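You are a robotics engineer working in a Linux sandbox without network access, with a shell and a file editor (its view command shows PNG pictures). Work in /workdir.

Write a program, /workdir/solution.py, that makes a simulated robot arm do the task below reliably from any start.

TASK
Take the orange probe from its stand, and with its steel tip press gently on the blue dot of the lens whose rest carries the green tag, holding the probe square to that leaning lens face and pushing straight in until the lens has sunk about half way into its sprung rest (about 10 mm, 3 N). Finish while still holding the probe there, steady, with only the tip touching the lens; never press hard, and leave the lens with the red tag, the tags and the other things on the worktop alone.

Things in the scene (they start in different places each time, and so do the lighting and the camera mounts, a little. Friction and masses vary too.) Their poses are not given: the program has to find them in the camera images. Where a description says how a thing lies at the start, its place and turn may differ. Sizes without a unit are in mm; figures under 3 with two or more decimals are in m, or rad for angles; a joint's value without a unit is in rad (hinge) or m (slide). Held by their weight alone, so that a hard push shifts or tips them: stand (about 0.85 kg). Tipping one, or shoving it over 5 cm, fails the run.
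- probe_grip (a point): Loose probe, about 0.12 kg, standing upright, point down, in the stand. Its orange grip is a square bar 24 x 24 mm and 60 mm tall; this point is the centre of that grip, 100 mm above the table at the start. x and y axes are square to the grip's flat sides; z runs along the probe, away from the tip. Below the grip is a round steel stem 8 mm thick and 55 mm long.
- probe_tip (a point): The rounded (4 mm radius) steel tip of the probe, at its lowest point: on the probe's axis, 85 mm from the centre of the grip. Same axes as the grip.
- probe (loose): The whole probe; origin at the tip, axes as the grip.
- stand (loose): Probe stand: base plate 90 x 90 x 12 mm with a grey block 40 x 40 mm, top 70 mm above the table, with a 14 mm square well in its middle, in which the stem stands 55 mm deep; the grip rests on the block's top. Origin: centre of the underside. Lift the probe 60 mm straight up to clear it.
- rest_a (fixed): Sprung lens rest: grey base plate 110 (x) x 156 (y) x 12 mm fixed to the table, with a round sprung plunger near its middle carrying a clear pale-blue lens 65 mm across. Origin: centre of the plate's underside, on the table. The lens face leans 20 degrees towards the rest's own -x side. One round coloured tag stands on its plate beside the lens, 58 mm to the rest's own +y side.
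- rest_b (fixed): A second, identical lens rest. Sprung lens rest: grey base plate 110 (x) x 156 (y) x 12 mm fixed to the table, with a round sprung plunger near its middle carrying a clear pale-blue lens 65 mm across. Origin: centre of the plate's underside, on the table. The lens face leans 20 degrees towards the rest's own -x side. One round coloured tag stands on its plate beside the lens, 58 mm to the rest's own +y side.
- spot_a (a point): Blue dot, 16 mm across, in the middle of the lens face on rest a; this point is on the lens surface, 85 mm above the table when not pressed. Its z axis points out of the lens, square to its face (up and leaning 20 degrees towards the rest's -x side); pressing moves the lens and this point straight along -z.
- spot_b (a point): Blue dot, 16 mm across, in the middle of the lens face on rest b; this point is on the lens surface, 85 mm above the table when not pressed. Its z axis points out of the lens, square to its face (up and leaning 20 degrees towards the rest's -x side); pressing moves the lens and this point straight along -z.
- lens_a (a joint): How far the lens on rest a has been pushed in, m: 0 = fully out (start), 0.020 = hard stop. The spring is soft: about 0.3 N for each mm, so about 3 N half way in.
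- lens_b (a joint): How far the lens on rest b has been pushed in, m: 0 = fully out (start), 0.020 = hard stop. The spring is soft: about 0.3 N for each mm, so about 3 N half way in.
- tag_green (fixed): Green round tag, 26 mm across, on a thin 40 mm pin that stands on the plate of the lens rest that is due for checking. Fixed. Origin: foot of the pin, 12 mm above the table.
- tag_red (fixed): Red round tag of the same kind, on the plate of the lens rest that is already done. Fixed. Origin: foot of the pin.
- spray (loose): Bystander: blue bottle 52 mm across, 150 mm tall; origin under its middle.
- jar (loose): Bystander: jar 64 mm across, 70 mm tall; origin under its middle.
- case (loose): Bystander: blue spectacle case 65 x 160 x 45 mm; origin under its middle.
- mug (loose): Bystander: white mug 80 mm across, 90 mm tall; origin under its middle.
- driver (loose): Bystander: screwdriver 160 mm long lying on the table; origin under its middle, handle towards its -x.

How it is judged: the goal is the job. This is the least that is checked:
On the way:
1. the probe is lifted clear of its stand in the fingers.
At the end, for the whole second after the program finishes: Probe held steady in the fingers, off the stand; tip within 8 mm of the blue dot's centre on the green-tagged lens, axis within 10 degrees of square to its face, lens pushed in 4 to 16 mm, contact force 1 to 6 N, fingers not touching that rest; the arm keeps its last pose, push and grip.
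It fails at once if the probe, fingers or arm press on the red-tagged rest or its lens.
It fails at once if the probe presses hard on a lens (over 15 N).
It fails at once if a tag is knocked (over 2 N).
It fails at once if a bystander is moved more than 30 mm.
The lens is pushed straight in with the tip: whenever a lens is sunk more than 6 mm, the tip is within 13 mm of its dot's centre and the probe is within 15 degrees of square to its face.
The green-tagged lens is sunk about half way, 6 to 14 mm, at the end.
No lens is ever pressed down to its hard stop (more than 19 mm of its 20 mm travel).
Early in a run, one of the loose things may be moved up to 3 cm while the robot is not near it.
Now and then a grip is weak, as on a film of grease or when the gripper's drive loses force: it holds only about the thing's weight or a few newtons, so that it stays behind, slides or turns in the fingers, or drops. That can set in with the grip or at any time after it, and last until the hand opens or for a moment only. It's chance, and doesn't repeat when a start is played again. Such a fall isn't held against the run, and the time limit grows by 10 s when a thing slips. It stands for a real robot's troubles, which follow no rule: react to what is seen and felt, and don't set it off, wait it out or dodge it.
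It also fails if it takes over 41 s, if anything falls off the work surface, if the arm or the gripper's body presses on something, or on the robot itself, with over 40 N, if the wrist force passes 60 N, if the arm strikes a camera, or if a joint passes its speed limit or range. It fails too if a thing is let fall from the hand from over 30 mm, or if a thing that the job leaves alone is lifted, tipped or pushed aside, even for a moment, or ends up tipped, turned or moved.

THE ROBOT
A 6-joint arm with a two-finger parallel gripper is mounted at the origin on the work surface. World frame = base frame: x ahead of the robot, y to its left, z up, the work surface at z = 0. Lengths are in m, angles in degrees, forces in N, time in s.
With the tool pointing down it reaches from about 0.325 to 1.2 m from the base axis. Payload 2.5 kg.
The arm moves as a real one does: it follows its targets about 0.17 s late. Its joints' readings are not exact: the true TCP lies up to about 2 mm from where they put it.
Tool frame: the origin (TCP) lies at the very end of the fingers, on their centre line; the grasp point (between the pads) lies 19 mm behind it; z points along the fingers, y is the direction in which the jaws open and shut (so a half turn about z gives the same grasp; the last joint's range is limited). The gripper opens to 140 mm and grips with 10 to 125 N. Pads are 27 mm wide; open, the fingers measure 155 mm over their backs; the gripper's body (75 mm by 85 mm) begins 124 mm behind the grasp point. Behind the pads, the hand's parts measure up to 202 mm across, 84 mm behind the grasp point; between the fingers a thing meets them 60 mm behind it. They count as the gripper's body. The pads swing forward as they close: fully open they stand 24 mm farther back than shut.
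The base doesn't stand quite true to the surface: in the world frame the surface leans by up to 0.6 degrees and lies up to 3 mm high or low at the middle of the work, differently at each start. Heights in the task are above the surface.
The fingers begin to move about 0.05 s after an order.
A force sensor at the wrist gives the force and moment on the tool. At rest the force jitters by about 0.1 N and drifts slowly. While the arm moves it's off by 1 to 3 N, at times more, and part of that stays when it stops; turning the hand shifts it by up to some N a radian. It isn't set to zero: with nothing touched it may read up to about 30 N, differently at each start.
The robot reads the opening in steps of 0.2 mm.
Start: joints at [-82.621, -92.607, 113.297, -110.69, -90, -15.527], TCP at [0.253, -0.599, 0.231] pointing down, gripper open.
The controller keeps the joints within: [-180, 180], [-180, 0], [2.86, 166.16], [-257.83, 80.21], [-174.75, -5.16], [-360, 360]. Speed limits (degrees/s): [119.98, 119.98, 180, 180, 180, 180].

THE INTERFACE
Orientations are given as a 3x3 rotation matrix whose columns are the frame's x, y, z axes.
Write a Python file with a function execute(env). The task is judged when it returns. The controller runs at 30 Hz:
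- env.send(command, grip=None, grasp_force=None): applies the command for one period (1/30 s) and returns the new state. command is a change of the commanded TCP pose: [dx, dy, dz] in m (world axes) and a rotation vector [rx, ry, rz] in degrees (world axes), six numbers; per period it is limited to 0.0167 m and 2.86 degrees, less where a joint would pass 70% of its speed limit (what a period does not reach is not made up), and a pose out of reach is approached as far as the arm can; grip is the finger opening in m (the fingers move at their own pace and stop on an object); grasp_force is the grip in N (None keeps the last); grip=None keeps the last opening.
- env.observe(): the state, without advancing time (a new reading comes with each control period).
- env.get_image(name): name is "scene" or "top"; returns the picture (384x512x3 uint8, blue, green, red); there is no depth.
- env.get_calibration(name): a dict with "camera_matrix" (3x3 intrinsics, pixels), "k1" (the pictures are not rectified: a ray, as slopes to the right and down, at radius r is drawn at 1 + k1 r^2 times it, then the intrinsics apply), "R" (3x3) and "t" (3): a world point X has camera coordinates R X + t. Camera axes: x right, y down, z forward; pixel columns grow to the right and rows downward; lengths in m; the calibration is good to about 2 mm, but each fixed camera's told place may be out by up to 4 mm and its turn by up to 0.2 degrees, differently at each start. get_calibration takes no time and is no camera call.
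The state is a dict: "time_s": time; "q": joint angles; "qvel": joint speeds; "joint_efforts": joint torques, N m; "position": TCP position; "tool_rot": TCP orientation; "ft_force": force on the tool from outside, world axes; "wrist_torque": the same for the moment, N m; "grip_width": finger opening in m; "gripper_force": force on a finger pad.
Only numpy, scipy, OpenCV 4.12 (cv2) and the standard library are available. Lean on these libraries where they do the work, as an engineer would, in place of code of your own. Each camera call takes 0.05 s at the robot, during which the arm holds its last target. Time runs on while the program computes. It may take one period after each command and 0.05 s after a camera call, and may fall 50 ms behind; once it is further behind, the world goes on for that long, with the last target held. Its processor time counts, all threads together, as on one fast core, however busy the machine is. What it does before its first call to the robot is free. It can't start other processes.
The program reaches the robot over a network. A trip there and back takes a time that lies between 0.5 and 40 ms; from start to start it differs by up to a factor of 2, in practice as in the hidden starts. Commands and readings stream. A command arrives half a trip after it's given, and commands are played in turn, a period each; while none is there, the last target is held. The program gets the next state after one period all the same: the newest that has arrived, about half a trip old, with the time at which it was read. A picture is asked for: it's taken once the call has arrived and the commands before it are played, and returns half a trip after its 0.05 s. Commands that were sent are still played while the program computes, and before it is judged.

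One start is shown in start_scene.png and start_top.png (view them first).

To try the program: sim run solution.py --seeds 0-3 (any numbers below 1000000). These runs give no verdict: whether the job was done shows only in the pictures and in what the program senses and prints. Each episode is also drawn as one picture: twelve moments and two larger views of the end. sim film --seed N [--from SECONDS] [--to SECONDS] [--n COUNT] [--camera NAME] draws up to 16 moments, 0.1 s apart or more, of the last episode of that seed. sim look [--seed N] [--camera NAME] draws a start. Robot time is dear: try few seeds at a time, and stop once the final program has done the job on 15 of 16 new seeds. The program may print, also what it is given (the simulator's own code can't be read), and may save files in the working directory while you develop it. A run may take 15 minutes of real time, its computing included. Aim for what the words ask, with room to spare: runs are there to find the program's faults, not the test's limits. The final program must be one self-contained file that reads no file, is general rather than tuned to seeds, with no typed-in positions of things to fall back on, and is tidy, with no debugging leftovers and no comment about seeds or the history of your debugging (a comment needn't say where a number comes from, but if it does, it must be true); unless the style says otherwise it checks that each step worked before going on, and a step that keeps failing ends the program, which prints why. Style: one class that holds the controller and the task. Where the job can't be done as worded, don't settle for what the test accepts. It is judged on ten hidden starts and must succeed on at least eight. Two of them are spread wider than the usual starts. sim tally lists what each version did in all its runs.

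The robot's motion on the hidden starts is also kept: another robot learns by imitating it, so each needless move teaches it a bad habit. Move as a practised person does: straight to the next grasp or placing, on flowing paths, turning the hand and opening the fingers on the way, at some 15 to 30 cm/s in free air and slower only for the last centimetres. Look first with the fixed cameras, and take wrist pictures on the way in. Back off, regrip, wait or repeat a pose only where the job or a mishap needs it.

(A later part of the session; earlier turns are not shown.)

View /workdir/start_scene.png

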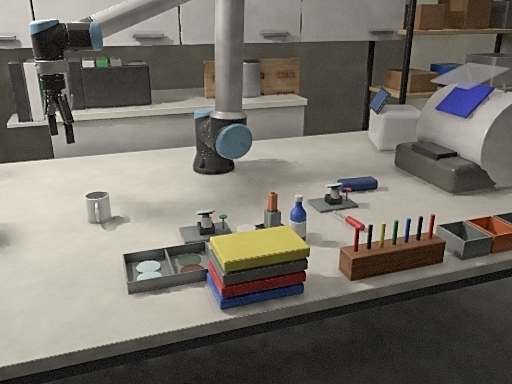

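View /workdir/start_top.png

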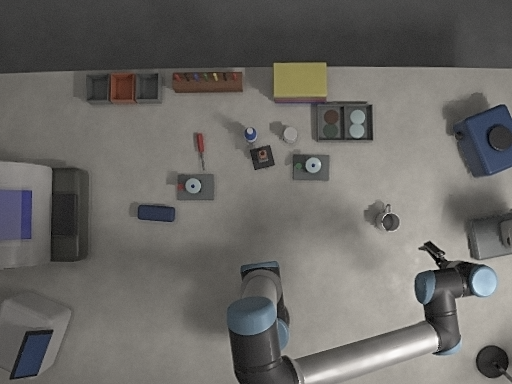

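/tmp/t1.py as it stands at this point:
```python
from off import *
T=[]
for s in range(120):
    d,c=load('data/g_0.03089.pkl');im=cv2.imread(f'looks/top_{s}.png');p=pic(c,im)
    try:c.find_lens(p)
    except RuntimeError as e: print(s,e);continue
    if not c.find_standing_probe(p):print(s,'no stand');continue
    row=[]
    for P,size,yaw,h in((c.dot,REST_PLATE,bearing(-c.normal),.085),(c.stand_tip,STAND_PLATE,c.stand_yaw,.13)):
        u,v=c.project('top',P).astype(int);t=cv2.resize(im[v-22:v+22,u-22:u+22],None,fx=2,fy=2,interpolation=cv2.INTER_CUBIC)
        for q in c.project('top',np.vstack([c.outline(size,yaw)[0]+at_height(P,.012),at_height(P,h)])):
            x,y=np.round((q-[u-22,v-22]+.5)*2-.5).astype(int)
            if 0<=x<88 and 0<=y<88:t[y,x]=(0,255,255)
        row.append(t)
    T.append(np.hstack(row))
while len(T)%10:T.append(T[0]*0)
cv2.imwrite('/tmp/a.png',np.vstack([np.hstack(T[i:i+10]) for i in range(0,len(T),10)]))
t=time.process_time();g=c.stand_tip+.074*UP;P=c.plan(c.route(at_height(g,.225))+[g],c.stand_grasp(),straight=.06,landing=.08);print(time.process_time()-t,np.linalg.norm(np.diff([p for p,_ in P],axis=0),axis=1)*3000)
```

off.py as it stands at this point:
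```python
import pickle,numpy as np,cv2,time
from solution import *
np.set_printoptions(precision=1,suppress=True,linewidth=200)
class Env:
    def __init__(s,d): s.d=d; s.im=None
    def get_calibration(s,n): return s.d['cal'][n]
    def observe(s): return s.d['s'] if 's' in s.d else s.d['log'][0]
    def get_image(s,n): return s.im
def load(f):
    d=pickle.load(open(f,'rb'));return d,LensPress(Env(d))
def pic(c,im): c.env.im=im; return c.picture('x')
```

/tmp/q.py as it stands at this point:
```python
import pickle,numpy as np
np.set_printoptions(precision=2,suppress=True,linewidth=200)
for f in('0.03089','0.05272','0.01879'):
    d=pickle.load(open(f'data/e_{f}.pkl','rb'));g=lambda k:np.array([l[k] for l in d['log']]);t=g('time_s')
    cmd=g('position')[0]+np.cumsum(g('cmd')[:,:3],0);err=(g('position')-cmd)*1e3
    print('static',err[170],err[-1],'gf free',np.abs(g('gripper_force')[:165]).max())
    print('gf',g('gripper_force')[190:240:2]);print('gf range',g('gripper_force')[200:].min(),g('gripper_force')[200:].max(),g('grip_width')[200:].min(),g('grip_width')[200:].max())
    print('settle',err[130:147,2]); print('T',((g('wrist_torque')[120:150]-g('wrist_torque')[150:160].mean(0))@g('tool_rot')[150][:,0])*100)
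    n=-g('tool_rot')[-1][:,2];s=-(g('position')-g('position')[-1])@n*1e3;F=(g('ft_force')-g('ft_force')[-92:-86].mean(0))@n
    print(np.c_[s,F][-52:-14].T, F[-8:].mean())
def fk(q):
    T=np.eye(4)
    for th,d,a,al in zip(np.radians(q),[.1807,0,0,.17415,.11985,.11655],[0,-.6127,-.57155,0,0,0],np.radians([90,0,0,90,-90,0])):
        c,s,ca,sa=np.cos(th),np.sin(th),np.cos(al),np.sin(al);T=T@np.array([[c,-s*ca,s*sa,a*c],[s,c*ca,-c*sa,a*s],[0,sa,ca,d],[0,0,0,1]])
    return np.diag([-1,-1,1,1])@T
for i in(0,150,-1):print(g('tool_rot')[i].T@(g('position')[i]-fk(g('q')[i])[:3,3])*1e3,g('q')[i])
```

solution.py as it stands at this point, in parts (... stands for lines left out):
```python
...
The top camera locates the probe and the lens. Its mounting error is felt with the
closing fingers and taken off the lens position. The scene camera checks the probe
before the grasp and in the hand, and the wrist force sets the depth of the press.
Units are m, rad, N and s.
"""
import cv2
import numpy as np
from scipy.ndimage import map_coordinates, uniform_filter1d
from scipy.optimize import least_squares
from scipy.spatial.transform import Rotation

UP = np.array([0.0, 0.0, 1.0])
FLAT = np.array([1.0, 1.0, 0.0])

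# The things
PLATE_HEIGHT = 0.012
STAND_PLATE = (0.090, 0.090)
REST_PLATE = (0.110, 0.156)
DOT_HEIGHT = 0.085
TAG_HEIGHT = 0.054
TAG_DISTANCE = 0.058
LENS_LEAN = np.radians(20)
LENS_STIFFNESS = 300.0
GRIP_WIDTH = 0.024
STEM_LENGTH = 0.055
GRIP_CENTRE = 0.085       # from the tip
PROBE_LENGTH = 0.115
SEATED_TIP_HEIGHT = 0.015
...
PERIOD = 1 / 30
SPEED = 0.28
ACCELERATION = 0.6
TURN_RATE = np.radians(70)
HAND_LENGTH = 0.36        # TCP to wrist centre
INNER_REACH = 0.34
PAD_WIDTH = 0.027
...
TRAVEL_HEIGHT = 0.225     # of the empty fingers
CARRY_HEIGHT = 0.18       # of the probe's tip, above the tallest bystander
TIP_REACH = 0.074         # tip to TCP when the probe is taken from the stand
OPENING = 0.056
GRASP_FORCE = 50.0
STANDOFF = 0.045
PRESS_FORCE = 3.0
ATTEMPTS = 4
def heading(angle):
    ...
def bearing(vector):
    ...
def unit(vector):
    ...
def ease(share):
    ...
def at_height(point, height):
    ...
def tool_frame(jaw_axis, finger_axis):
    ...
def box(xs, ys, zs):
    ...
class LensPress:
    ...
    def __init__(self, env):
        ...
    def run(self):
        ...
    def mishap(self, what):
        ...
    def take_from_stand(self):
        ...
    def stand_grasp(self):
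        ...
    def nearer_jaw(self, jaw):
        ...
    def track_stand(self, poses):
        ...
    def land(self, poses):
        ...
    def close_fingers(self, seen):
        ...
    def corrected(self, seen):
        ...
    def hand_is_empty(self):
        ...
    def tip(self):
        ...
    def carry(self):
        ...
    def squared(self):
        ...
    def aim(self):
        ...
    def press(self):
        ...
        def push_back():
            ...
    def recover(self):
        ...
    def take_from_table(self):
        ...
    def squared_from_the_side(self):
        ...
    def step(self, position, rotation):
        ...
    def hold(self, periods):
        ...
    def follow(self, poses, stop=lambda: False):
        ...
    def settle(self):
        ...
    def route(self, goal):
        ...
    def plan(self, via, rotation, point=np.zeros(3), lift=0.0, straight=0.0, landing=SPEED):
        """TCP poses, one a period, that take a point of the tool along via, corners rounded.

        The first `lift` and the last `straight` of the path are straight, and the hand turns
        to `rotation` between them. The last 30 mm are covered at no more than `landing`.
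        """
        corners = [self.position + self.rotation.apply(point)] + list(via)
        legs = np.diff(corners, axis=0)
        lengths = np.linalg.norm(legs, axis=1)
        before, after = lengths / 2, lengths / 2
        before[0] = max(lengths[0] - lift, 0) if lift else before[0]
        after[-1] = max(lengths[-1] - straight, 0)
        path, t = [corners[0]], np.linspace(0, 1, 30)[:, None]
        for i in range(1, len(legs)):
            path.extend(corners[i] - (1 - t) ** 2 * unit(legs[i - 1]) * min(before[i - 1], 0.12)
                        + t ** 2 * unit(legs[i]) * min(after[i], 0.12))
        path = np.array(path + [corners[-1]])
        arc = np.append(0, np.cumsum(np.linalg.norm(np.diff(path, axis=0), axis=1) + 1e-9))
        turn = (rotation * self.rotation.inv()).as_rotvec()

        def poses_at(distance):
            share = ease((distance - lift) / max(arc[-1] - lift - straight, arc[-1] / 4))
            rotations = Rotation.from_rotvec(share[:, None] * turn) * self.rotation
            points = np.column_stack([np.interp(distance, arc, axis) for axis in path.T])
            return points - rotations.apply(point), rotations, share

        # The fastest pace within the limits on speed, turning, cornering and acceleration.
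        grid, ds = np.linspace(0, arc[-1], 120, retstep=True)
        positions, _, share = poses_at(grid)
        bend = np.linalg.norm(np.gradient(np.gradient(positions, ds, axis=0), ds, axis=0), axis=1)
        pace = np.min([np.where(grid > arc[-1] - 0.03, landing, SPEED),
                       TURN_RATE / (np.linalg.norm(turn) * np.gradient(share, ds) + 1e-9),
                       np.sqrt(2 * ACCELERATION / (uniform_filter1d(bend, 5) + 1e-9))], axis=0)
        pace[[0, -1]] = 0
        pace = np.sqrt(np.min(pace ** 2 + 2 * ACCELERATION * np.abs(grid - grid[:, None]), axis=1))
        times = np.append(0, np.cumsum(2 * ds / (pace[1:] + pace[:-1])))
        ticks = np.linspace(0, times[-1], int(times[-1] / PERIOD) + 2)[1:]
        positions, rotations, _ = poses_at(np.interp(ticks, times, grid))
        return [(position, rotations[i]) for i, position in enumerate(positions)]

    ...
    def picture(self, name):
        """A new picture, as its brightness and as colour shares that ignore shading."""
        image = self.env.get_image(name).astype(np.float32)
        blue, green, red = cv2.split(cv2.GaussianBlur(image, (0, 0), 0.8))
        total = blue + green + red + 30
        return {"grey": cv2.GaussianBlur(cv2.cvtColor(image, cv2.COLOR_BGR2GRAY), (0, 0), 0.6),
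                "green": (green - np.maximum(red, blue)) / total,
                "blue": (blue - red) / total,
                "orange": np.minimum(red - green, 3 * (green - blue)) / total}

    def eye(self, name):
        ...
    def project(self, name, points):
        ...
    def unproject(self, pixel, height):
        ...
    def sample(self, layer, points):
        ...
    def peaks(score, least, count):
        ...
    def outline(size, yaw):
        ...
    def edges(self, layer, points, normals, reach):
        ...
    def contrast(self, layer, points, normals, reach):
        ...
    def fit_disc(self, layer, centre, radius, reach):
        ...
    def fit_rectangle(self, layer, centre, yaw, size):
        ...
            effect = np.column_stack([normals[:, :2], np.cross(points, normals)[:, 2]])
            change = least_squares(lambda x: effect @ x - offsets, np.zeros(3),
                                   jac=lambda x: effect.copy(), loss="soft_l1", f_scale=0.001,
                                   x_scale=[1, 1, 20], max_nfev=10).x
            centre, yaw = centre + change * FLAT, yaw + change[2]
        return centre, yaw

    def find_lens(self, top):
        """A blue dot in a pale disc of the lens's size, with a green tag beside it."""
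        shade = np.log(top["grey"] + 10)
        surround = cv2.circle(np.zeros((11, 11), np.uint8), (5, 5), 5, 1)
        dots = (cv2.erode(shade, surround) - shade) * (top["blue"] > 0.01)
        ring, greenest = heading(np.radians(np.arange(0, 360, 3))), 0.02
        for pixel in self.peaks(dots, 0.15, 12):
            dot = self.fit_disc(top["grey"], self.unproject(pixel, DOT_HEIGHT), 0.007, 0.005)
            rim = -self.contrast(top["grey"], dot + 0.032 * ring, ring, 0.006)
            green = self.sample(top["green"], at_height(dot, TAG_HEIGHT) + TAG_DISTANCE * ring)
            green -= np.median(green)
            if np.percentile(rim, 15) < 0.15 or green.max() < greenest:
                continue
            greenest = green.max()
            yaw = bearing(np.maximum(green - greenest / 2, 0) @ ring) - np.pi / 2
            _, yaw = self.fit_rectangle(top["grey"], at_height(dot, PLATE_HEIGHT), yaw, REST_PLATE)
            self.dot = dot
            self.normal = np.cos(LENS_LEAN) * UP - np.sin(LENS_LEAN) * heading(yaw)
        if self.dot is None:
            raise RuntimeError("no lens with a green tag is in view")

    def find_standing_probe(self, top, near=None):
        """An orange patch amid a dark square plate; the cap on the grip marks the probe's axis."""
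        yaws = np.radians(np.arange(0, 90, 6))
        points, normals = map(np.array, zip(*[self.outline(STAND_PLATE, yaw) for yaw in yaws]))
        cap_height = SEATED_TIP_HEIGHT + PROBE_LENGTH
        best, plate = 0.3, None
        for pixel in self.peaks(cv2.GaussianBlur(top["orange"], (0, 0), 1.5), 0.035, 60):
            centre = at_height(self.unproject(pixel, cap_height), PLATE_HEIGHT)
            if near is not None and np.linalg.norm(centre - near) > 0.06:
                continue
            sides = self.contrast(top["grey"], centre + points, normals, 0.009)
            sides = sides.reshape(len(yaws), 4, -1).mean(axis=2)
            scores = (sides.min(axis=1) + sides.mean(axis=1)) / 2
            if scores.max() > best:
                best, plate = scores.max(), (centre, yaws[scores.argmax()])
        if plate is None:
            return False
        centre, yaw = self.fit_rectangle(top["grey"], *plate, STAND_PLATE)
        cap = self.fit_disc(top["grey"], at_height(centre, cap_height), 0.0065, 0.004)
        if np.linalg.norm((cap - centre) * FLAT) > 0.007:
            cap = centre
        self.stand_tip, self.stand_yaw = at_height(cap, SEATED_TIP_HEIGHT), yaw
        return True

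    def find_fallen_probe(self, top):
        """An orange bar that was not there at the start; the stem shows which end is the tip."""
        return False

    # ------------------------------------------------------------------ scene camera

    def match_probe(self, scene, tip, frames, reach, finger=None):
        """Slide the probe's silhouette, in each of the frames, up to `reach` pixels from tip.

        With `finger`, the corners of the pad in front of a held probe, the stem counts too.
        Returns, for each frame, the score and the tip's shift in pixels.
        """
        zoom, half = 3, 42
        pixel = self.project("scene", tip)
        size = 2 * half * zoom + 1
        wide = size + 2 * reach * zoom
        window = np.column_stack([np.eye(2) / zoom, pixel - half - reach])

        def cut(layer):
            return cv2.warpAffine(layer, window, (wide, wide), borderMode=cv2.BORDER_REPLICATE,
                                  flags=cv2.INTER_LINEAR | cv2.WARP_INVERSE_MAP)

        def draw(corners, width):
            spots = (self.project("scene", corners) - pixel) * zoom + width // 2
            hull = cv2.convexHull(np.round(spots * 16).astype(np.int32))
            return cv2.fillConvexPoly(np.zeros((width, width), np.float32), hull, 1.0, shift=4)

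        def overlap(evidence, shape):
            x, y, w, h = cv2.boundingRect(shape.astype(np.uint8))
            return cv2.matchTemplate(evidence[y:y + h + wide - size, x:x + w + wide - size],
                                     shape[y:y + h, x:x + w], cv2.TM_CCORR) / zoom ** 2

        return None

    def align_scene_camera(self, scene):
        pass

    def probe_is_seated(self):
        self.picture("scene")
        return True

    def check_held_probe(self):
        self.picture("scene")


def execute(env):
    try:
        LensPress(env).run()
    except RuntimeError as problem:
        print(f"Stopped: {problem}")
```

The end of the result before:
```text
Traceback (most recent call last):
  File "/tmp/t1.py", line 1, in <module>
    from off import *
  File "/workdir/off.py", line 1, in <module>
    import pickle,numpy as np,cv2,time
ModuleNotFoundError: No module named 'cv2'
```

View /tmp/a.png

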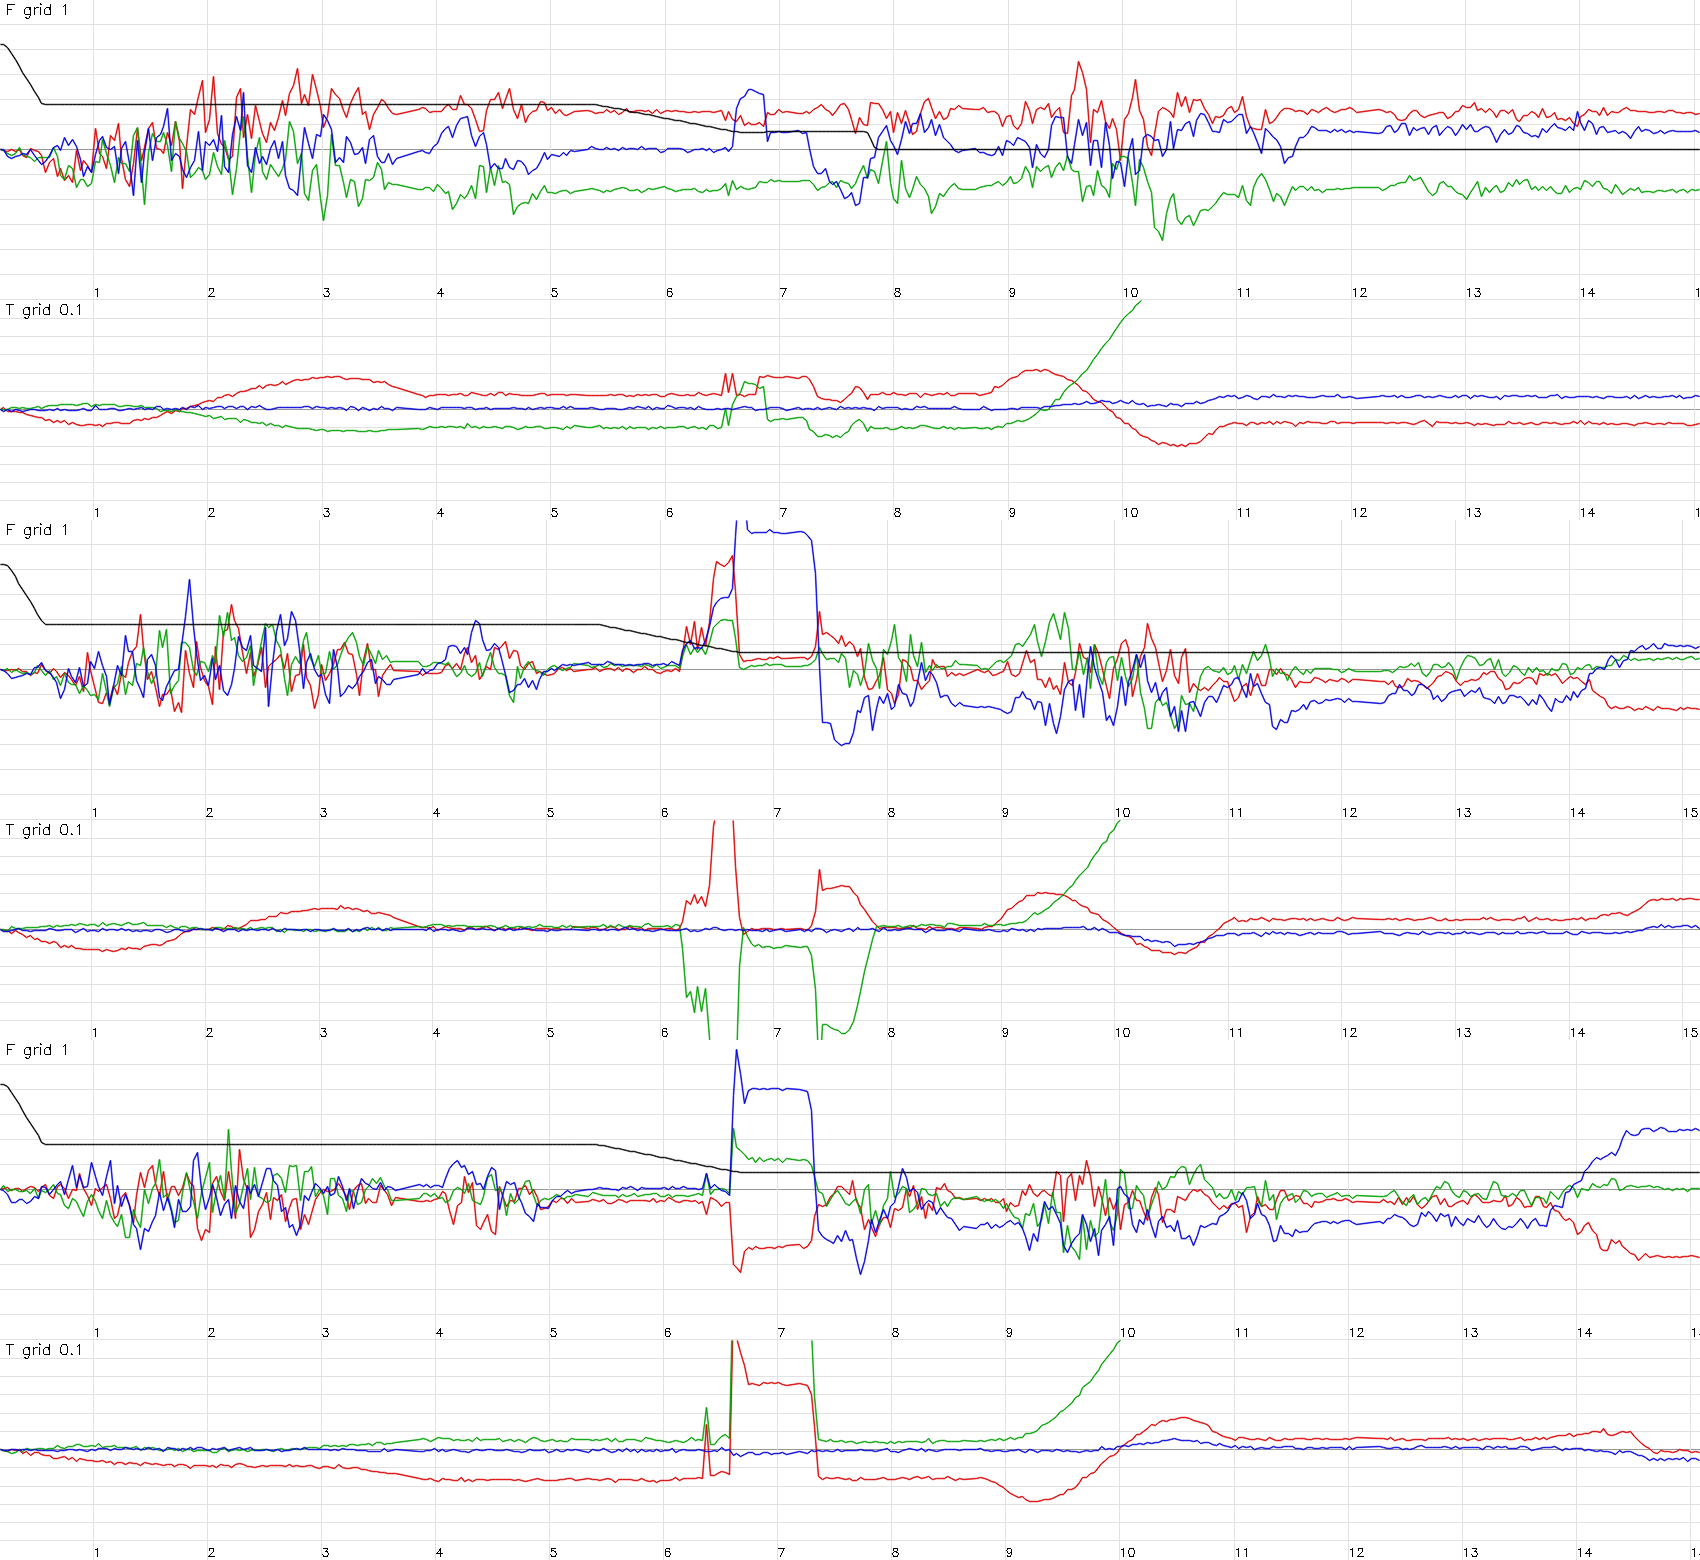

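```bash
cd /workdir; cp /tmp/t1.py t1.py; sed -i 's#/tmp/a.png#/tmp/det.png#' t1.py; python3 t1.py
```

View /tmp/det.png

```text
71 no stand
98 no lens with a green tag is in view
0.0019345790000002694 [ 5.1  5.1  5.1  5.1 11.3 12.2 15.  16.3 18.9 20.8 22.7 24.6 26.4 27.5 27.8 27.8 27.8 27.8 27.8 27.8 27.8 27.8 27.8 27.8 27.8 27.8 27.8 27.8 27.8 27.8 27.8 27.8 27.8 27.8 27.8 27.8 27.8 27.8 27.8
 27.8 27.8 27.8 27.8 27.8 27.8 27.8 27.8 27.8 27.8 27.8 27.8 27.8 27.8 27.8 27.8 27.8 27.8 27.8 27.8 27.8 27.8 27.8 27.8 27.8 27.8 27.8 27.8 27.8 27.8 27.8 27.8 27.8 27.8 27.8 27.8 27.8 27.8 27.8
 27.8 27.8 27.8 27.8 27.8 27.8 27.8 27.8 27.8 27.8 27.8 27.8 27.8 27.8 27.8 27.8 27.8 27.8 27.8 27.8 27.8 27.8 27.8 27.8 27.8 27.8 27.8 27.6 27.5 27.5 26.5 24.6 22.7 20.5 18.4 16.7 14.6 12.3 10.4
 10.2  7.9  7.9  7.9  7.9  7.9  7.9  5.8  4.   4.   4.   4.   4.   4. ]
```

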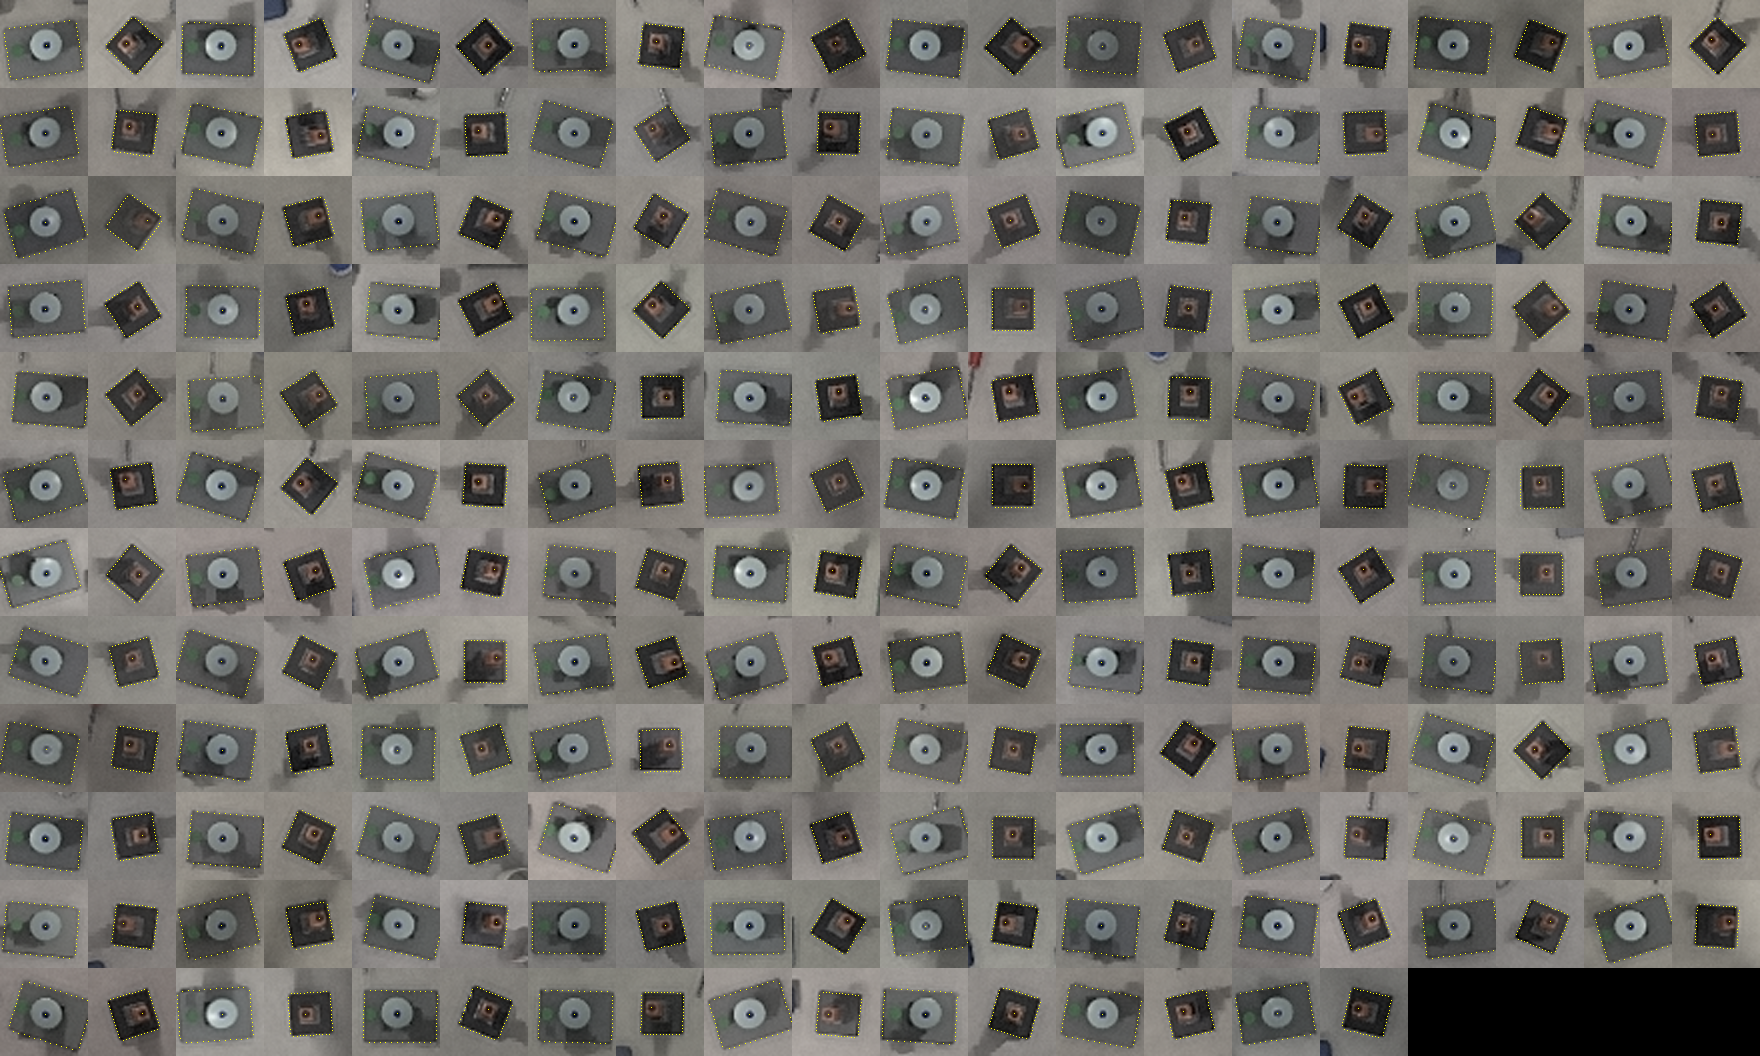

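```bash
cd /workdir; python3 -c "
import cv2,numpy as np
cv2.imwrite('/tmp/miss.png',np.vstack([cv2.resize(cv2.imread(f'looks/top_{s}.png')[130:250,160:380],None,fx=5,fy=5,interpolation=cv2.INTER_CUBIC) for s in(71,98)]))"
```

View /tmp/miss.png

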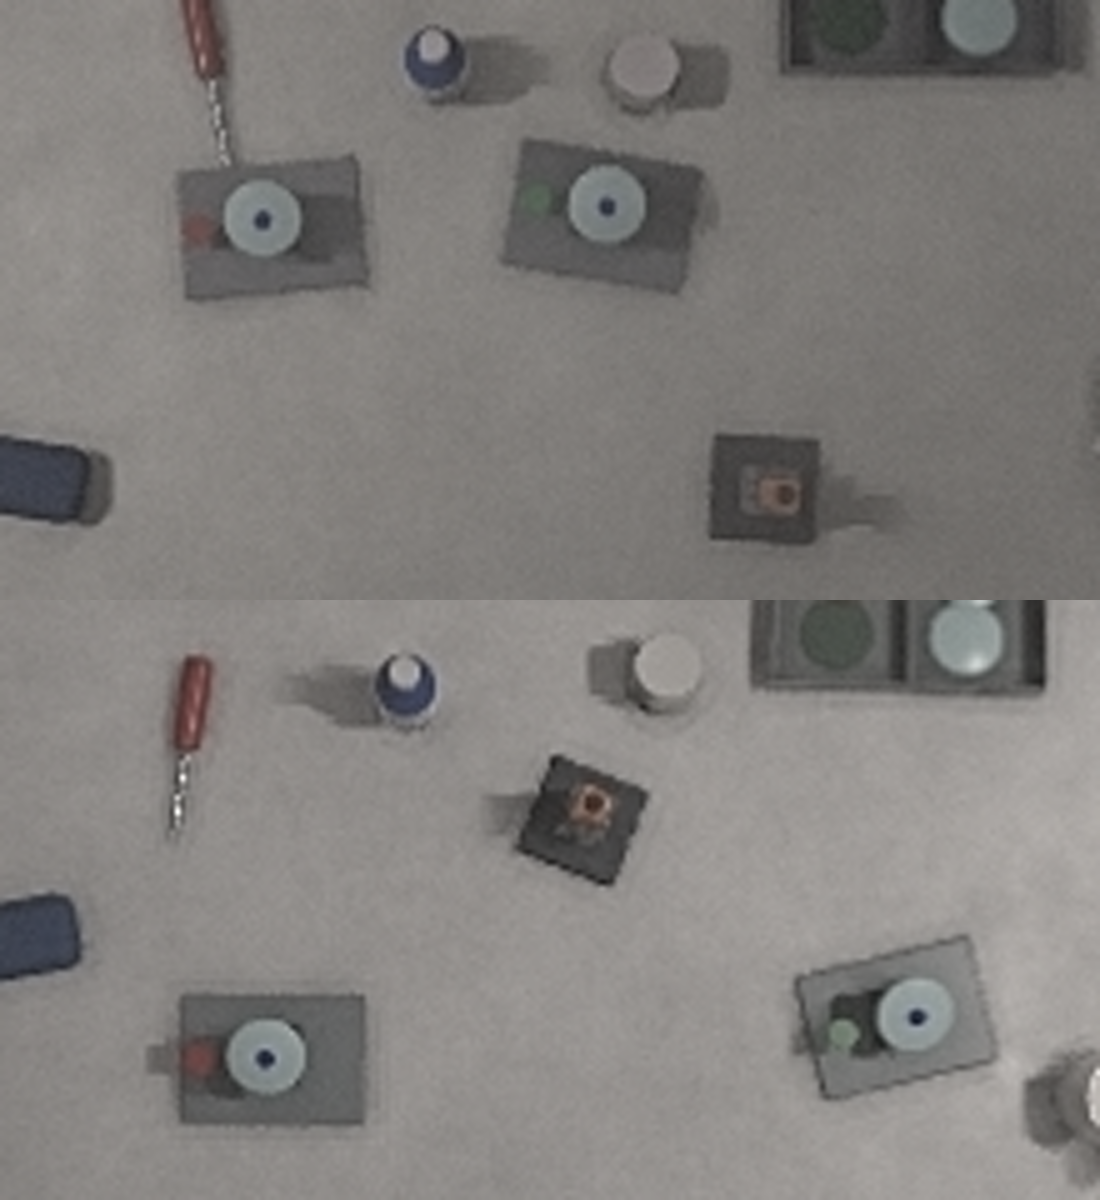

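```bash
cd /workdir; for s in $(seq 120 299); do p=$(sim look --seed $s --camera top | cut -d' ' -f2); mv $p looks/top_$s.png; done
cat > t2.py <<'E'
from off import *
np.set_printoptions(precision=3)
A=[];B=[]
d,c=load('data/g_0.03089.pkl')
for s in range(300):
    im=cv2.imread(f'looks/top_{s}.png');top=pic(c,im)
    shade=np.log(top["grey"]+10);surround=cv2.circle(np.zeros((11,11),np.uint8),(5,5),5,1)
    dots=(cv2.erode(shade,surround)-shade)*(top["blue"]>-0.005);ring=heading(np.radians(np.arange(0,360,3)))
    for k,px in enumerate(c.peaks(dots,.06,40)):
        dot=c.fit_disc(top["grey"],c.unproject(px,.085),.007,.005)
        face=dot+np.vstack([ring*r for r in(.016,.02,.024)]);g=c.sample(top['grey'],face)
        green=c.sample(top["green"],at_height(dot,.054)+.058*ring);green-=np.median(green)
        true=.3<dot[0]<.76 and abs(dot[1])<.44
        A.append([s,true,k,dots[px[1],px[0]],top['blue'][px[1],px[0]],g.std()/g.mean(),np.median(c.sample(top['blue'],face))-np.median(top['blue']),g.mean()/np.median(top['grey']),np.mean(-c.contrast(top["grey"],dot+.032*ring,ring,.006)),green.max()])
    yaws=np.radians(np.arange(0,90,6));points,normals=map(np.array,zip(*[c.outline(STAND_PLATE,y) for y in yaws]));o=cv2.GaussianBlur(top["orange"],(0,0),1.5);R=[]
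    for k,px in enumerate(c.peaks(o,.02,60)):
        ce=at_height(c.unproject(px,.125),.012)
        sd=c.contrast(top["grey"],ce+points,normals,.009).reshape(len(yaws),4,-1).mean(2);sc=(sd.min(1)+sd.mean(1))/2
        R.append((sc.max(),k,o[px[1],px[0]],ce,yaws[sc.argmax()]))
    R.sort(key=lambda r:-r[0]);row=[s]
    for r in R[:2]:
        ce,y=c.fit_rectangle(top['grey'],r[3],r[4],STAND_PLATE);p,n=c.outline(STAND_PLATE,y)
        row+=[*r[:3],np.percentile(c.contrast(top['grey'],ce+p,n,.005),20)]
    B.append(row)
A=np.array(A);B=np.array(B);q=[0,1,5,50,95,99,100]
print('seed true rank dot blue cv pale bright rim green')
T=A[(A[:,1]==1)&(A[:,9]>.018)];print(len(T),set(range(300))-set(T[:,0]));print(np.percentile(T,q,axis=0))
print('red',np.percentile(A[(A[:,1]==1)&(A[:,9]<=.018)][:,9],q))
F=A[(A[:,1]==0)&(A[:,9]>.015)];print(len(F));print(np.percentile(F,q,axis=0));print(F[(F[:,5]<.16)&(F[:,7]>.7)])
print(np.percentile(B,q,axis=0));print(B[np.argsort(B[:,1])[:6]]);print(T[np.argsort(T[:,3])[:4]])
E
python3 t2.py
```

```text
seed true rank dot blue cv pale bright rim green
431 set()
[[  0.      1.      0.      0.061  -0.005   0.017   0.003   0.523  -0.221   0.018]
 [  2.      1.      0.      0.066  -0.005   0.024   0.004   0.565  -0.147   0.018]
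 [ 10.5     1.      0.      0.082  -0.004   0.031   0.012   0.693  -0.089   0.02 ]
 [150.      1.      1.      0.844   0.088   0.054   0.035   1.155   0.486   0.057]
 [285.5     1.     34.      1.215   0.143   0.344   0.048   1.499   0.711   0.073]
 [295.      1.     38.      1.272   0.157   0.394   0.088   1.587   0.753   0.078]
 [299.      1.     39.      1.347   0.166   0.421   0.091   1.71    0.799   0.087]]
red [0.    0.001 0.001 0.006 0.014 0.017 0.018]
2346
[[  0.      0.      2.      0.06   -0.005   0.036  -0.089   0.25   -0.284   0.015]
 [  3.      0.      2.      0.061  -0.004   0.053   0.006   0.304  -0.207   0.015]
 [ 15.      0.      3.      0.066  -0.      0.111   0.016   0.339  -0.166   0.016]
 [148.      0.     19.      0.118   0.077   0.283   0.085   0.547  -0.037   0.059]
 [284.      0.     36.75    0.305   0.154   0.546   0.159   0.945   0.017   0.093]
 [295.      0.     39.      0.463   0.182   0.589   0.17    1.069   0.078   0.101]
 [299.      0.     39.      0.663   0.283   0.674   0.26    1.207   0.191   0.113]]
[[ 12.      0.     32.      0.088   0.064   0.056   0.089   0.857  -0.011   0.051]
 [ 14.      0.     37.      0.105  -0.003   0.156   0.009   0.888   0.01    0.024]
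 [ 19.      0.     37.      0.06    0.038   0.118   0.061   1.115  -0.014   0.052]
 [ 30.      0.     13.      0.115   0.076   0.066   0.102   0.734  -0.002   0.069]
 [ 30.      0.     21.      0.078   0.078   0.065   0.098   0.724  -0.011   0.071]
 [ 46.      0.     27.      0.103  -0.001   0.116  -0.012   0.737   0.075   0.054]
 [ 60.      0.     27.      0.092   0.041   0.124   0.056   1.133  -0.003   0.045]
 [ 62.      0.     10.      0.225   0.004   0.15    0.018   0.756  -0.001   0.033]
 [ 62.      0.     21.      0.149   0.003   0.093   0.017   0.749  -0.062   0.031]
 [ 65.      0.     27.      0.086   0.062   0.148   0.067   1.05   -0.005   0.031]
 [ 65.      0.     35.      0.07    0.058   0.141   0.091   1.037   0.007   0.043]
 [ 68.      0.     29.      0.079   0.041   0.069   0.047   1.16   -0.021   0.033]
 [ 69.      0.     21.      0.084   0.064   0.073   0.101   1.007   0.02    0.037]
 [ 69.      0.     25.      0.074   0.076   0.072   0.112   0.93   -0.003   0.055]
 [ 88.      0.     38.      0.064   0.03    0.103   0.051   0.829  -0.008   0.018]
 [ 98.      0.     19.      0.106   0.019   0.057   0.034   1.143  -0.002   0.028]
 [102.      0.     15.      0.087   0.045   0.146   0.058   0.982  -0.014   0.056]
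 [110.      0.     25.      0.126   0.038   0.09    0.045   1.018  -0.03    0.037]
 [124.      0.     38.      0.077   0.042   0.104   0.06    1.004  -0.02    0.058]
 [132.      0.     22.      0.069   0.023   0.097   0.052   0.83    0.026   0.016]
 [134.      0.      8.      0.197   0.071   0.066   0.095   0.759  -0.006   0.056]
 [167.      0.     29.      0.104   0.075   0.081   0.095   0.739  -0.005   0.059]
 [167.      0.     35.      0.092   0.036   0.088   0.045   1.039  -0.017   0.036]
 [178.      0.     24.      0.103   0.067   0.056   0.089   0.778   0.018   0.053]
 [193.      0.     26.      0.077   0.077   0.066   0.115   0.792  -0.011   0.07 ]
 [193.      0.     27.      0.068   0.067   0.072   0.117   0.801  -0.013   0.072]
 [197.      0.     16.      0.084  -0.004   0.093   0.014   0.769  -0.053   0.024]
 [211.      0.     28.      0.094  -0.003   0.152  -0.025   0.705   0.094   0.076]
 [214.      0.     16.      0.087   0.046   0.059   0.07    1.068  -0.013   0.03 ]
 [227.      0.     16.      0.095  -0.004   0.067   0.011   0.767  -0.079   0.022]
 [230.      0.     30.      0.086   0.058   0.088   0.094   0.951  -0.08    0.041]
 [237.      0.     23.      0.122   0.055   0.061   0.06    0.735  -0.02    0.047]
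 [251.      0.     15.      0.134   0.081   0.081   0.112   0.826  -0.002   0.053]
 [252.      0.     30.      0.088  -0.004   0.112   0.012   0.925   0.132   0.016]
 [277.      0.     22.      0.072   0.083   0.064   0.127   0.708  -0.039   0.066]
 [287.      0.     19.      0.176   0.001   0.142  -0.022   0.717   0.191   0.054]
 [296.      0.     26.      0.065   0.078   0.05    0.108   0.726  -0.017   0.062]]
[[  0.      0.298   1.      0.046   0.296   0.052   0.      0.02   -0.059]
 [  2.99    0.436   3.      0.051   0.333   0.061   0.      0.02   -0.045]
 [ 14.95    0.52    4.      0.057   0.445   0.074   1.      0.021  -0.022]
 [149.5     0.761   6.      0.08    0.65    0.161   5.5     0.065   0.005]
 [284.05    1.032   9.      0.098   0.858   0.25   21.05    0.184   0.047]
 [296.01    1.094  10.01    0.104   0.926   0.277  25.01    0.201   0.072]
 [299.      1.134  12.      0.109   0.962   0.288  43.      0.208   0.102]]
[[ 71.      0.298   6.      0.047   0.322   0.164   2.      0.112   0.011]
 [297.      0.334   8.      0.075   0.296   0.166  15.      0.031   0.005]
 [269.      0.383  10.      0.067   0.375   0.185   5.      0.128   0.008]
 [ 20.      0.436   7.      0.053   0.333   0.071   6.      0.065  -0.016]
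 [116.      0.439   6.      0.071   0.439   0.15   13.      0.032  -0.016]
 [ 79.      0.456   6.      0.046   0.303   0.16    1.      0.091   0.027]]
[[ 81.      1.     29.      0.061   0.002   0.264   0.017   0.882   0.007   0.051]
 [ 35.      1.     30.      0.061   0.008   0.223   0.017   0.89   -0.003   0.049]
 [127.      1.     39.      0.063  -0.005   0.063   0.008   0.682  -0.087   0.036]
 [127.      1.     37.      0.065   0.001   0.284   0.012   0.735  -0.063   0.045]]
```

```bash
cd /workdir; cat > ed.py <<'E'
import re
def sub(a,b):
    s=open('solution.py').read();assert s.count(a)==1,(s.count(a),a);open('solution.py','w').write(s.replace(a,b))
def between(a,b,new):
    s=open('solution.py').read();i=s.index(a);j=s.index(b,i);open('solution.py','w').write(s[:i]+new+s[j:])
E
cat > e1.py <<'E'
from ed import *
between('    def find_lens(','def execute(','''    def find_lens(self, top):
        """Of the two clearest blue dots on an even face, the one with a green tag beside it."""
        shade = np.log(top["grey"] + 10)
        surround = cv2.circle(np.zeros((11, 11), np.uint8), (5, 5), 5, 1)
        depth = (cv2.erode(shade, surround) - shade) * (top["blue"] > np.median(top["blue"][::8]))
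        ring, lenses = heading(np.radians(np.arange(0, 360, 3))), []
        for column, row in self.peaks(depth, 0.06, 30):
            dot = self.unproject((column, row), DOT_HEIGHT)
            face = self.sample(shade, dot + np.vstack([0.017 * ring, 0.023 * ring]))
            lenses.append((depth[row, column] / (face.std() + 0.01) ** 2, dot))
        greenest = 0.02
        for _, dot in sorted(lenses, key=lambda lens: -lens[0])[:2]:
            dot = self.fit_disc(top["grey"], dot, 0.007, 0.005)
            green = self.sample(top["green"], at_height(dot, TAG_HEIGHT) + TAG_DISTANCE * ring)
            green -= np.median(green)
            if green.max() > greenest:
                greenest = green.max()
                to_tag = unit(np.maximum(green - greenest / 2, 0) @ ring)
                self.dot = dot
                self.normal = np.cos(LENS_LEAN) * UP + np.sin(LENS_LEAN) * np.cross(UP, to_tag)
        if self.dot is None:
            raise RuntimeError("no lens with a green tag is in view")

    def find_standing_probe(self, top, near=None):
        """An orange patch amid a dark square plate; the cap on the grip marks the probe's axis."""
        yaws = np.radians(np.arange(0, 90, 6))
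        points, normals = map(np.array, zip(*[self.outline(STAND_PLATE, yaw) for yaw in yaws]))
        cap_height = SEATED_TIP_HEIGHT + PROBE_LENGTH
        plates = []
        for pixel in self.peaks(cv2.GaussianBlur(top["orange"], (0, 0), 1.5), 0.025, 40):
            centre = at_height(self.unproject(pixel, cap_height), PLATE_HEIGHT)
            if near is None or np.linalg.norm(centre - near) < 0.06:
                sides = self.contrast(top["grey"], centre + points, normals, 0.009)
                sides = sides.reshape(len(yaws), 4, -1).mean(axis=2)
                scores = sides.min(axis=1) + sides.mean(axis=1)
                plates.append((scores.max(), centre, yaws[scores.argmax()]))
        for _, centre, yaw in sorted(plates, key=lambda plate: -plate[0])[:3]:
            centre, yaw = self.fit_rectangle(top["grey"], centre, yaw, STAND_PLATE)
            points, normals = self.outline(STAND_PLATE, yaw)
            if np.percentile(self.contrast(top["grey"], centre + points, normals, 0.005), 20) < 0.14:
                continue
            cap = self.fit_disc(top["grey"], at_height(centre, cap_height), 0.0065, 0.004)
            if np.linalg.norm((cap - centre) * FLAT) < 0.007:
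                centre = cap
            self.stand_tip, self.stand_yaw = at_height(centre, SEATED_TIP_HEIGHT), yaw
            return True
        return False

    def find_fallen_probe(self, top):
        """An orange bar that was not there at the start; the stem shows which end is the tip."""
        first = self.first_view["top"]
        fresh = top["orange"] - cv2.dilate(first["orange"], np.ones((3, 3), np.uint8))
        fresh = cv2.GaussianBlur(fresh, (0, 0), 1.0)
        for column, row in self.peaks(fresh, 0.05, 5):
            _, labels = cv2.connectedComponents(np.uint8(fresh > fresh[row, column] / 2))
            pixels = np.argwhere(labels == labels[row, column])[:, ::-1]
            if not 40 < len(pixels) < 180:
                continue
            patch = np.array([self.unproject(pixel, 0.8 * GRIP_WIDTH) for pixel in pixels])
            spreads, axes = np.linalg.eigh(np.cov(patch[:, :2].T))
            if spreads[1] < 2.2 * spreads[0]:
                continue
            centre, yaw = self.fit_rectangle(-top["tint"], patch.mean(axis=0), bearing(axes[:, 1]),
                                             (PROBE_LENGTH - STEM_LENGTH, GRIP_WIDTH))
            centre = at_height(centre, GRIP_WIDTH / 2)

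            def stem_strength(axis):
                line = centre - np.linspace(0.038, 0.078, 12)[:, None] * axis
                across = np.array([-0.009, 0, 0.009])[:, None, None] * np.cross(UP, axis)
                now, then = (self.ridge(*self.sample(view["grey"], line + across))
                             for view in (top, first))
                return np.mean(now - then)

            turns = np.radians(np.arange(-6, 7, 1.5))
            axis = max(heading(yaw + np.append(turns, turns + np.pi)), key=stem_strength)
            self.fallen = (centre - GRIP_CENTRE * axis, axis)
            return True
        return False

    @staticmethod
    def ridge(left, middle, right):
        """From 0 to 1, how much the middle stands out, dark or bright, from both sides."""
        height = np.maximum(np.minimum(left, right) - middle, middle - np.maximum(left, right))
        return np.tanh(np.maximum(height, 0) / 30)

    # ------------------------------------------------------------------ scene camera

    def match_probe(self, scene, tip, frames, offset, reach, held=False):
        """Slide the probe's silhouette over the picture, up to `reach` pixels each way.

        It starts `offset` pixels from where tip is drawn, turned as each of the frames.
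        For a held probe, the part behind the near pad is left out and the stem counts too.
        Returns the scores [frame, row, column] and the shifts [row, column] in pixels.
        """
        zoom, half = 4, 44
        margin = 2 * reach * zoom
        size = 2 * half * zoom + 1
        pixel = self.project("scene", tip)

        def cut(layer, sideways=0.0):
            window = np.column_stack([np.eye(2) / zoom, pixel + offset + [sideways, 0] - half - reach])
            return cv2.warpAffine(layer, window, (size + margin, size + margin),
                                  flags=cv2.INTER_LINEAR | cv2.WARP_INVERSE_MAP)

        def draw(corners, width=size):
            spots = (self.project("scene", corners) - pixel) * zoom + width // 2
            hull = cv2.convexHull(np.round(spots * 16).astype(np.int32))
            return cv2.fillConvexPoly(np.zeros((width, width), np.uint8), hull, 1, shift=4)

        def overlap(evidence, shape):
            x, y, w, h = cv2.boundingRect(shape)
            return cv2.matchTemplate(evidence[y:y + h + margin, x:x + w + margin],
                                     np.float32(shape[y:y + h, x:x + w]), cv2.TM_CCORR) / zoom ** 2

        sides = np.array([-0.5, 0.5])
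        grip = box(GRIP_WIDTH * sides, GRIP_WIDTH * sides, [-STEM_LENGTH, -PROBE_LENGTH])
        stem = box(0.002 * sides, 0.002 * sides, [-0.002, 0.004 - STEM_LENGTH])
        tint = cut(scene["tint"])
        x, y, w, h = cv2.boundingRect(draw(tip + frames[len(frames) // 2].apply(grip)))
        around = tint[y:y + h + margin, x:x + w + margin]
        low = np.percentile(around, 30)
        high = max(np.percentile(around, 99), low + 20)
        orange = np.clip(2.5 * (tint - low) / (high - low) - 1, -1, 1).astype(np.float32)
        if held:
            near = np.sign(self.rotation.apply([0, 1, 0]) @ (self.eye("scene") - tip))
            pad = box(PAD_WIDTH * sides, near * (GRIP_WIDTH / 2 + np.array([0, 0.007])), [0, -0.1])
            orange *= 1 - draw(self.position + self.rotation.apply(pad), size + margin)
            steel = self.ridge(*(cut(scene["grey"], step) for step in (-2.3, 0, 2.3))) - 0.15
        scores = [overlap(orange, draw(tip + frame.apply(grip)))
                  + (4 * overlap(steel, draw(tip + frame.apply(stem))) if held else 0)
                  for frame in frames]
        steps = np.linspace(-reach, reach, margin + 1)
        return np.array(scores), np.stack(np.meshgrid(steps, steps), axis=-1)

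    def match_seated_probe(self, scene):
        """Pixels from where the standing probe is expected to where it shows; None if it doesn't."""
        frame = tool_frame(heading(self.stand_yaw), -UP)
        scores, shifts = self.match_probe(scene, self.stand_tip, [frame], np.zeros(2), 12)
        # Something in front hides the grip's foot, never its top: of equal fits take the lowest.
        scores = scores[0] + 1.5 * shifts[..., 1]
        if scores.max() < 15:
            return None
        return shifts[np.unravel_index(scores.argmax(), scores.shape)]

    def align_scene_camera(self, scene):
        offset = self.match_seated_probe(scene)
        self.scene_offset = offset if offset is not None and np.abs(offset).max() < 6 else None

    def probe_is_seated(self):
        if self.scene_offset is None:
            return False
        offset = self.match_seated_probe(self.picture("scene"))
        return offset is not None and np.abs(offset - self.scene_offset).max() <= 1.5

    def check_held_probe(self):
        """Update the probe's place in the fingers if the picture shows that it has slipped."""
        pitches = self.held_pitch + np.radians(np.arange(-30, 31, 2))
        frames = [self.rotation * Rotation.from_euler("y", pitch) for pitch in pitches]
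        offset = np.zeros(2)
        if self.scene_offset is not None:
            seen, felt = self.project("scene", np.array([self.dot, self.corrected(self.dot)]))
            offset = self.scene_offset + seen - felt
        tip = self.tip()
        scores, shifts = self.match_probe(self.picture("scene"), tip, frames, offset, 14, held=True)
        best = np.unravel_index(scores.argmax(), scores.shape)
        leeway = [0.75, 1.5] if self.scene_offset is not None else [3, 3]
        unmoved = scores[np.abs(pitches - self.held_pitch) < np.radians(3)]
        unmoved = unmoved[:, (np.abs(shifts) <= leeway).all(axis=-1)]
        self.dbg = (scores.max(), unmoved.max(), shifts[best[1:]], np.degrees(pitches[best[0]] - self.held_pitch)); print(self.dbg, self.scene_offset, self.touches)  #DBG
        if scores.max() < max(unmoved.max() + 10, 25):
            return
        plane = np.array([[0.001, 0, 0], [0, 0, 0.001]])
        effect = self.project("scene", tip + self.rotation.apply(plane)) - self.project("scene", tip)
        self.held_tip = self.held_tip + np.linalg.solve(effect.T, shifts[best[1:]]) @ plane
        self.held_pitch = pitches[best[0]]
        self.mishap("the probe has shifted in the fingers")


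''')
between('        return {"grey"','    def eye(','''        tint = np.minimum(red - green, 3 * (green - blue))
        return {"grey": cv2.GaussianBlur(cv2.cvtColor(image, cv2.COLOR_BGR2GRAY), (0, 0), 0.6),
                "tint": tint, "orange": tint / total, "blue": (blue - red) / total,
                "green": (green - np.maximum(red, blue)) / total}

''')
sub('"""A new picture, as its brightness and as colour shares that ignore shading."""','"""A new picture in layers: brightness, orange tint, and colour shares that ignore shade."""')
sub('REST_PLATE = (0.110, 0.156)\n','')
sub('poses_at(np.interp(ticks, times, grid))','poses_at(CubicHermiteSpline(times, grid, pace)(ticks))')
sub('from scipy.ndimage','from scipy.interpolate import CubicHermiteSpline\nfrom scipy.ndimage')
E
python3 e1.py
cat > t3.py <<'E'
from off import *
bad=0;R=[]
for s in range(300):
    d,c=load('data/g_0.03089.pkl');p=pic(c,cv2.imread(f'looks/top_{s}.png'))
    try:c.find_lens(p)
    except RuntimeError as e: print(s,e);continue
    if not c.find_standing_probe(p):print(s,'no stand');continue
    ce,y=c.fit_rectangle(p['grey'],at_height(c.dot,.012),bearing(-c.normal),(.11,.156))
    rim=c.fit_disc(-p['grey'],c.dot-.005*c.normal,.032,.006)-(c.dot-.005*c.normal)
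    sc,_=c.fit_rectangle(p['grey'],at_height(c.stand_tip,.012),c.stand_yaw,STAND_PLATE)
    R.append([*c.dot[:2]*1e3,*c.stand_tip[:2]*1e3,np.degrees(bearing(-c.normal)),np.degrees(y-bearing(-c.normal)),*rim[:2]*1e3,*(c.stand_tip-sc)[:2]*1e3])
print(np.percentile(R,[0,5,50,95,100],axis=0))
for f in('0.03089','0.05272','0.01879'):
    d,c=load(f'data/e_{f}.pkl');P=d['pics'];t=time.process_time()
    top=pic(c,P[0][1]);c.find_lens(top);c.find_standing_probe(top);c.align_scene_camera(pic(c,P[1][1]));t1=time.process_time()
    print(c.scene_offset,c.match_seated_probe(pic(c,P[2][1])),time.process_time()-t1,c.match_seated_probe(pic(c,P[6][1])),t1-t)
    c.held_tip=np.array([0,0,.073])
    for k in(6,7,9):
        c.position=P[k][2]['position'];c.rotation=Rotation.from_matrix(P[k][2]['tool_rot']);c.env.im=P[k][1];t=time.process_time();c.check_held_probe();print(time.process_time()-t,c.held_tip*1e3)
E
python3 t3.py
```

```text
[[ 399.3 -403.3  375.5 -406.9  -19.4   -1.8   -0.5   -1.3   -4.2   -3.9]
 [ 435.2 -340.8  439.5 -340.9  -15.4   -1.    -0.    -0.7   -3.    -3. ]
 [ 534.4   13.3  546.4  -17.2   -2.2    0.3    0.8    0.1   -0.8   -0.7]
 [ 645.   328.2  648.3  309.6   15.7    1.4    1.9    0.9    1.3    1.4]
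 [ 684.5  378.6  695.9  381.5   17.7    2.7    2.3    1.2    2.6    2.8]]
[-0.8 -4.2] [-0.8 -4.2] 0.005969899000000112 [-0.8 -4.2] 0.025001072000000235
(np.float32(-9.269196), np.float32(-32.95877), array([ -0.2, -14. ]), np.float64(0.0)) [-0.8 -4.2] []
0.026798329999998316 [ 0.  0. 73.]
(np.float32(-39.065285), np.float32(-77.905464), array([ -3. , -11.8]), np.float64(-4.0)) [-0.8 -4.2] []
0.028480296999999766 [ 0.  0. 73.]
(np.float32(-36.702187), np.float32(-77.85625), array([ -3.2, -14. ]), np.float64(-4.0)) [-0.8 -4.2] []
0.028377685999998903 [ 0.  0. 73.]
[-1.5  0.5] [-1.5  0.5] 0.004836078000000299 None 0.020766942999999927
(np.float32(94.967804), np.float32(91.44959), array([ 1.5, -0.5]), np.float64(-2.0)) [-1.5  0.5] []
0.02569160900000078 [ 0.  0. 73.]
(np.float32(117.87903), np.float32(91.54895), array([2.2, 0.5]), np.float64(-4.0)) [-1.5  0.5] []
0.2 s: the probe has shifted in the fingers
0.027665647999999265 [-8.9  0.  75.5]
(np.float32(129.39276), np.float32(129.39276), array([-0.2, -0.2]), np.float64(2.0)) [-1.5  0.5] []
0.027551417999999828 [-8.9  0.  75.5]
[ 0.8 -0.5] [ 0.8 -0.5] 0.005223757999999634 None 0.020578260000000625
(np.float32(75.89642), np.float32(65.77971), array([-4.5,  0.8]), np.float64(12.000000000000002)) [ 0.8 -0.5] []
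0.2 s: the probe has shifted in the fingers
0.0267111179999997 [17.9  0.  78. ]
(np.float32(70.16913), np.float32(34.62804), array([ 3.8, -1.8]), np.float64(-12.000000000000002)) [ 0.8 -0.5] []
0.2 s: the probe has shifted in the fingers
0.024663890999999438 [ 4.   0.  72.6]
(np.float32(52.381493), np.float32(52.381493), array([ 0. , -0.5]), np.float64(0.0)) [ 0.8 -0.5] []
0.02482149100000086 [ 4.   0.  72.6]
```

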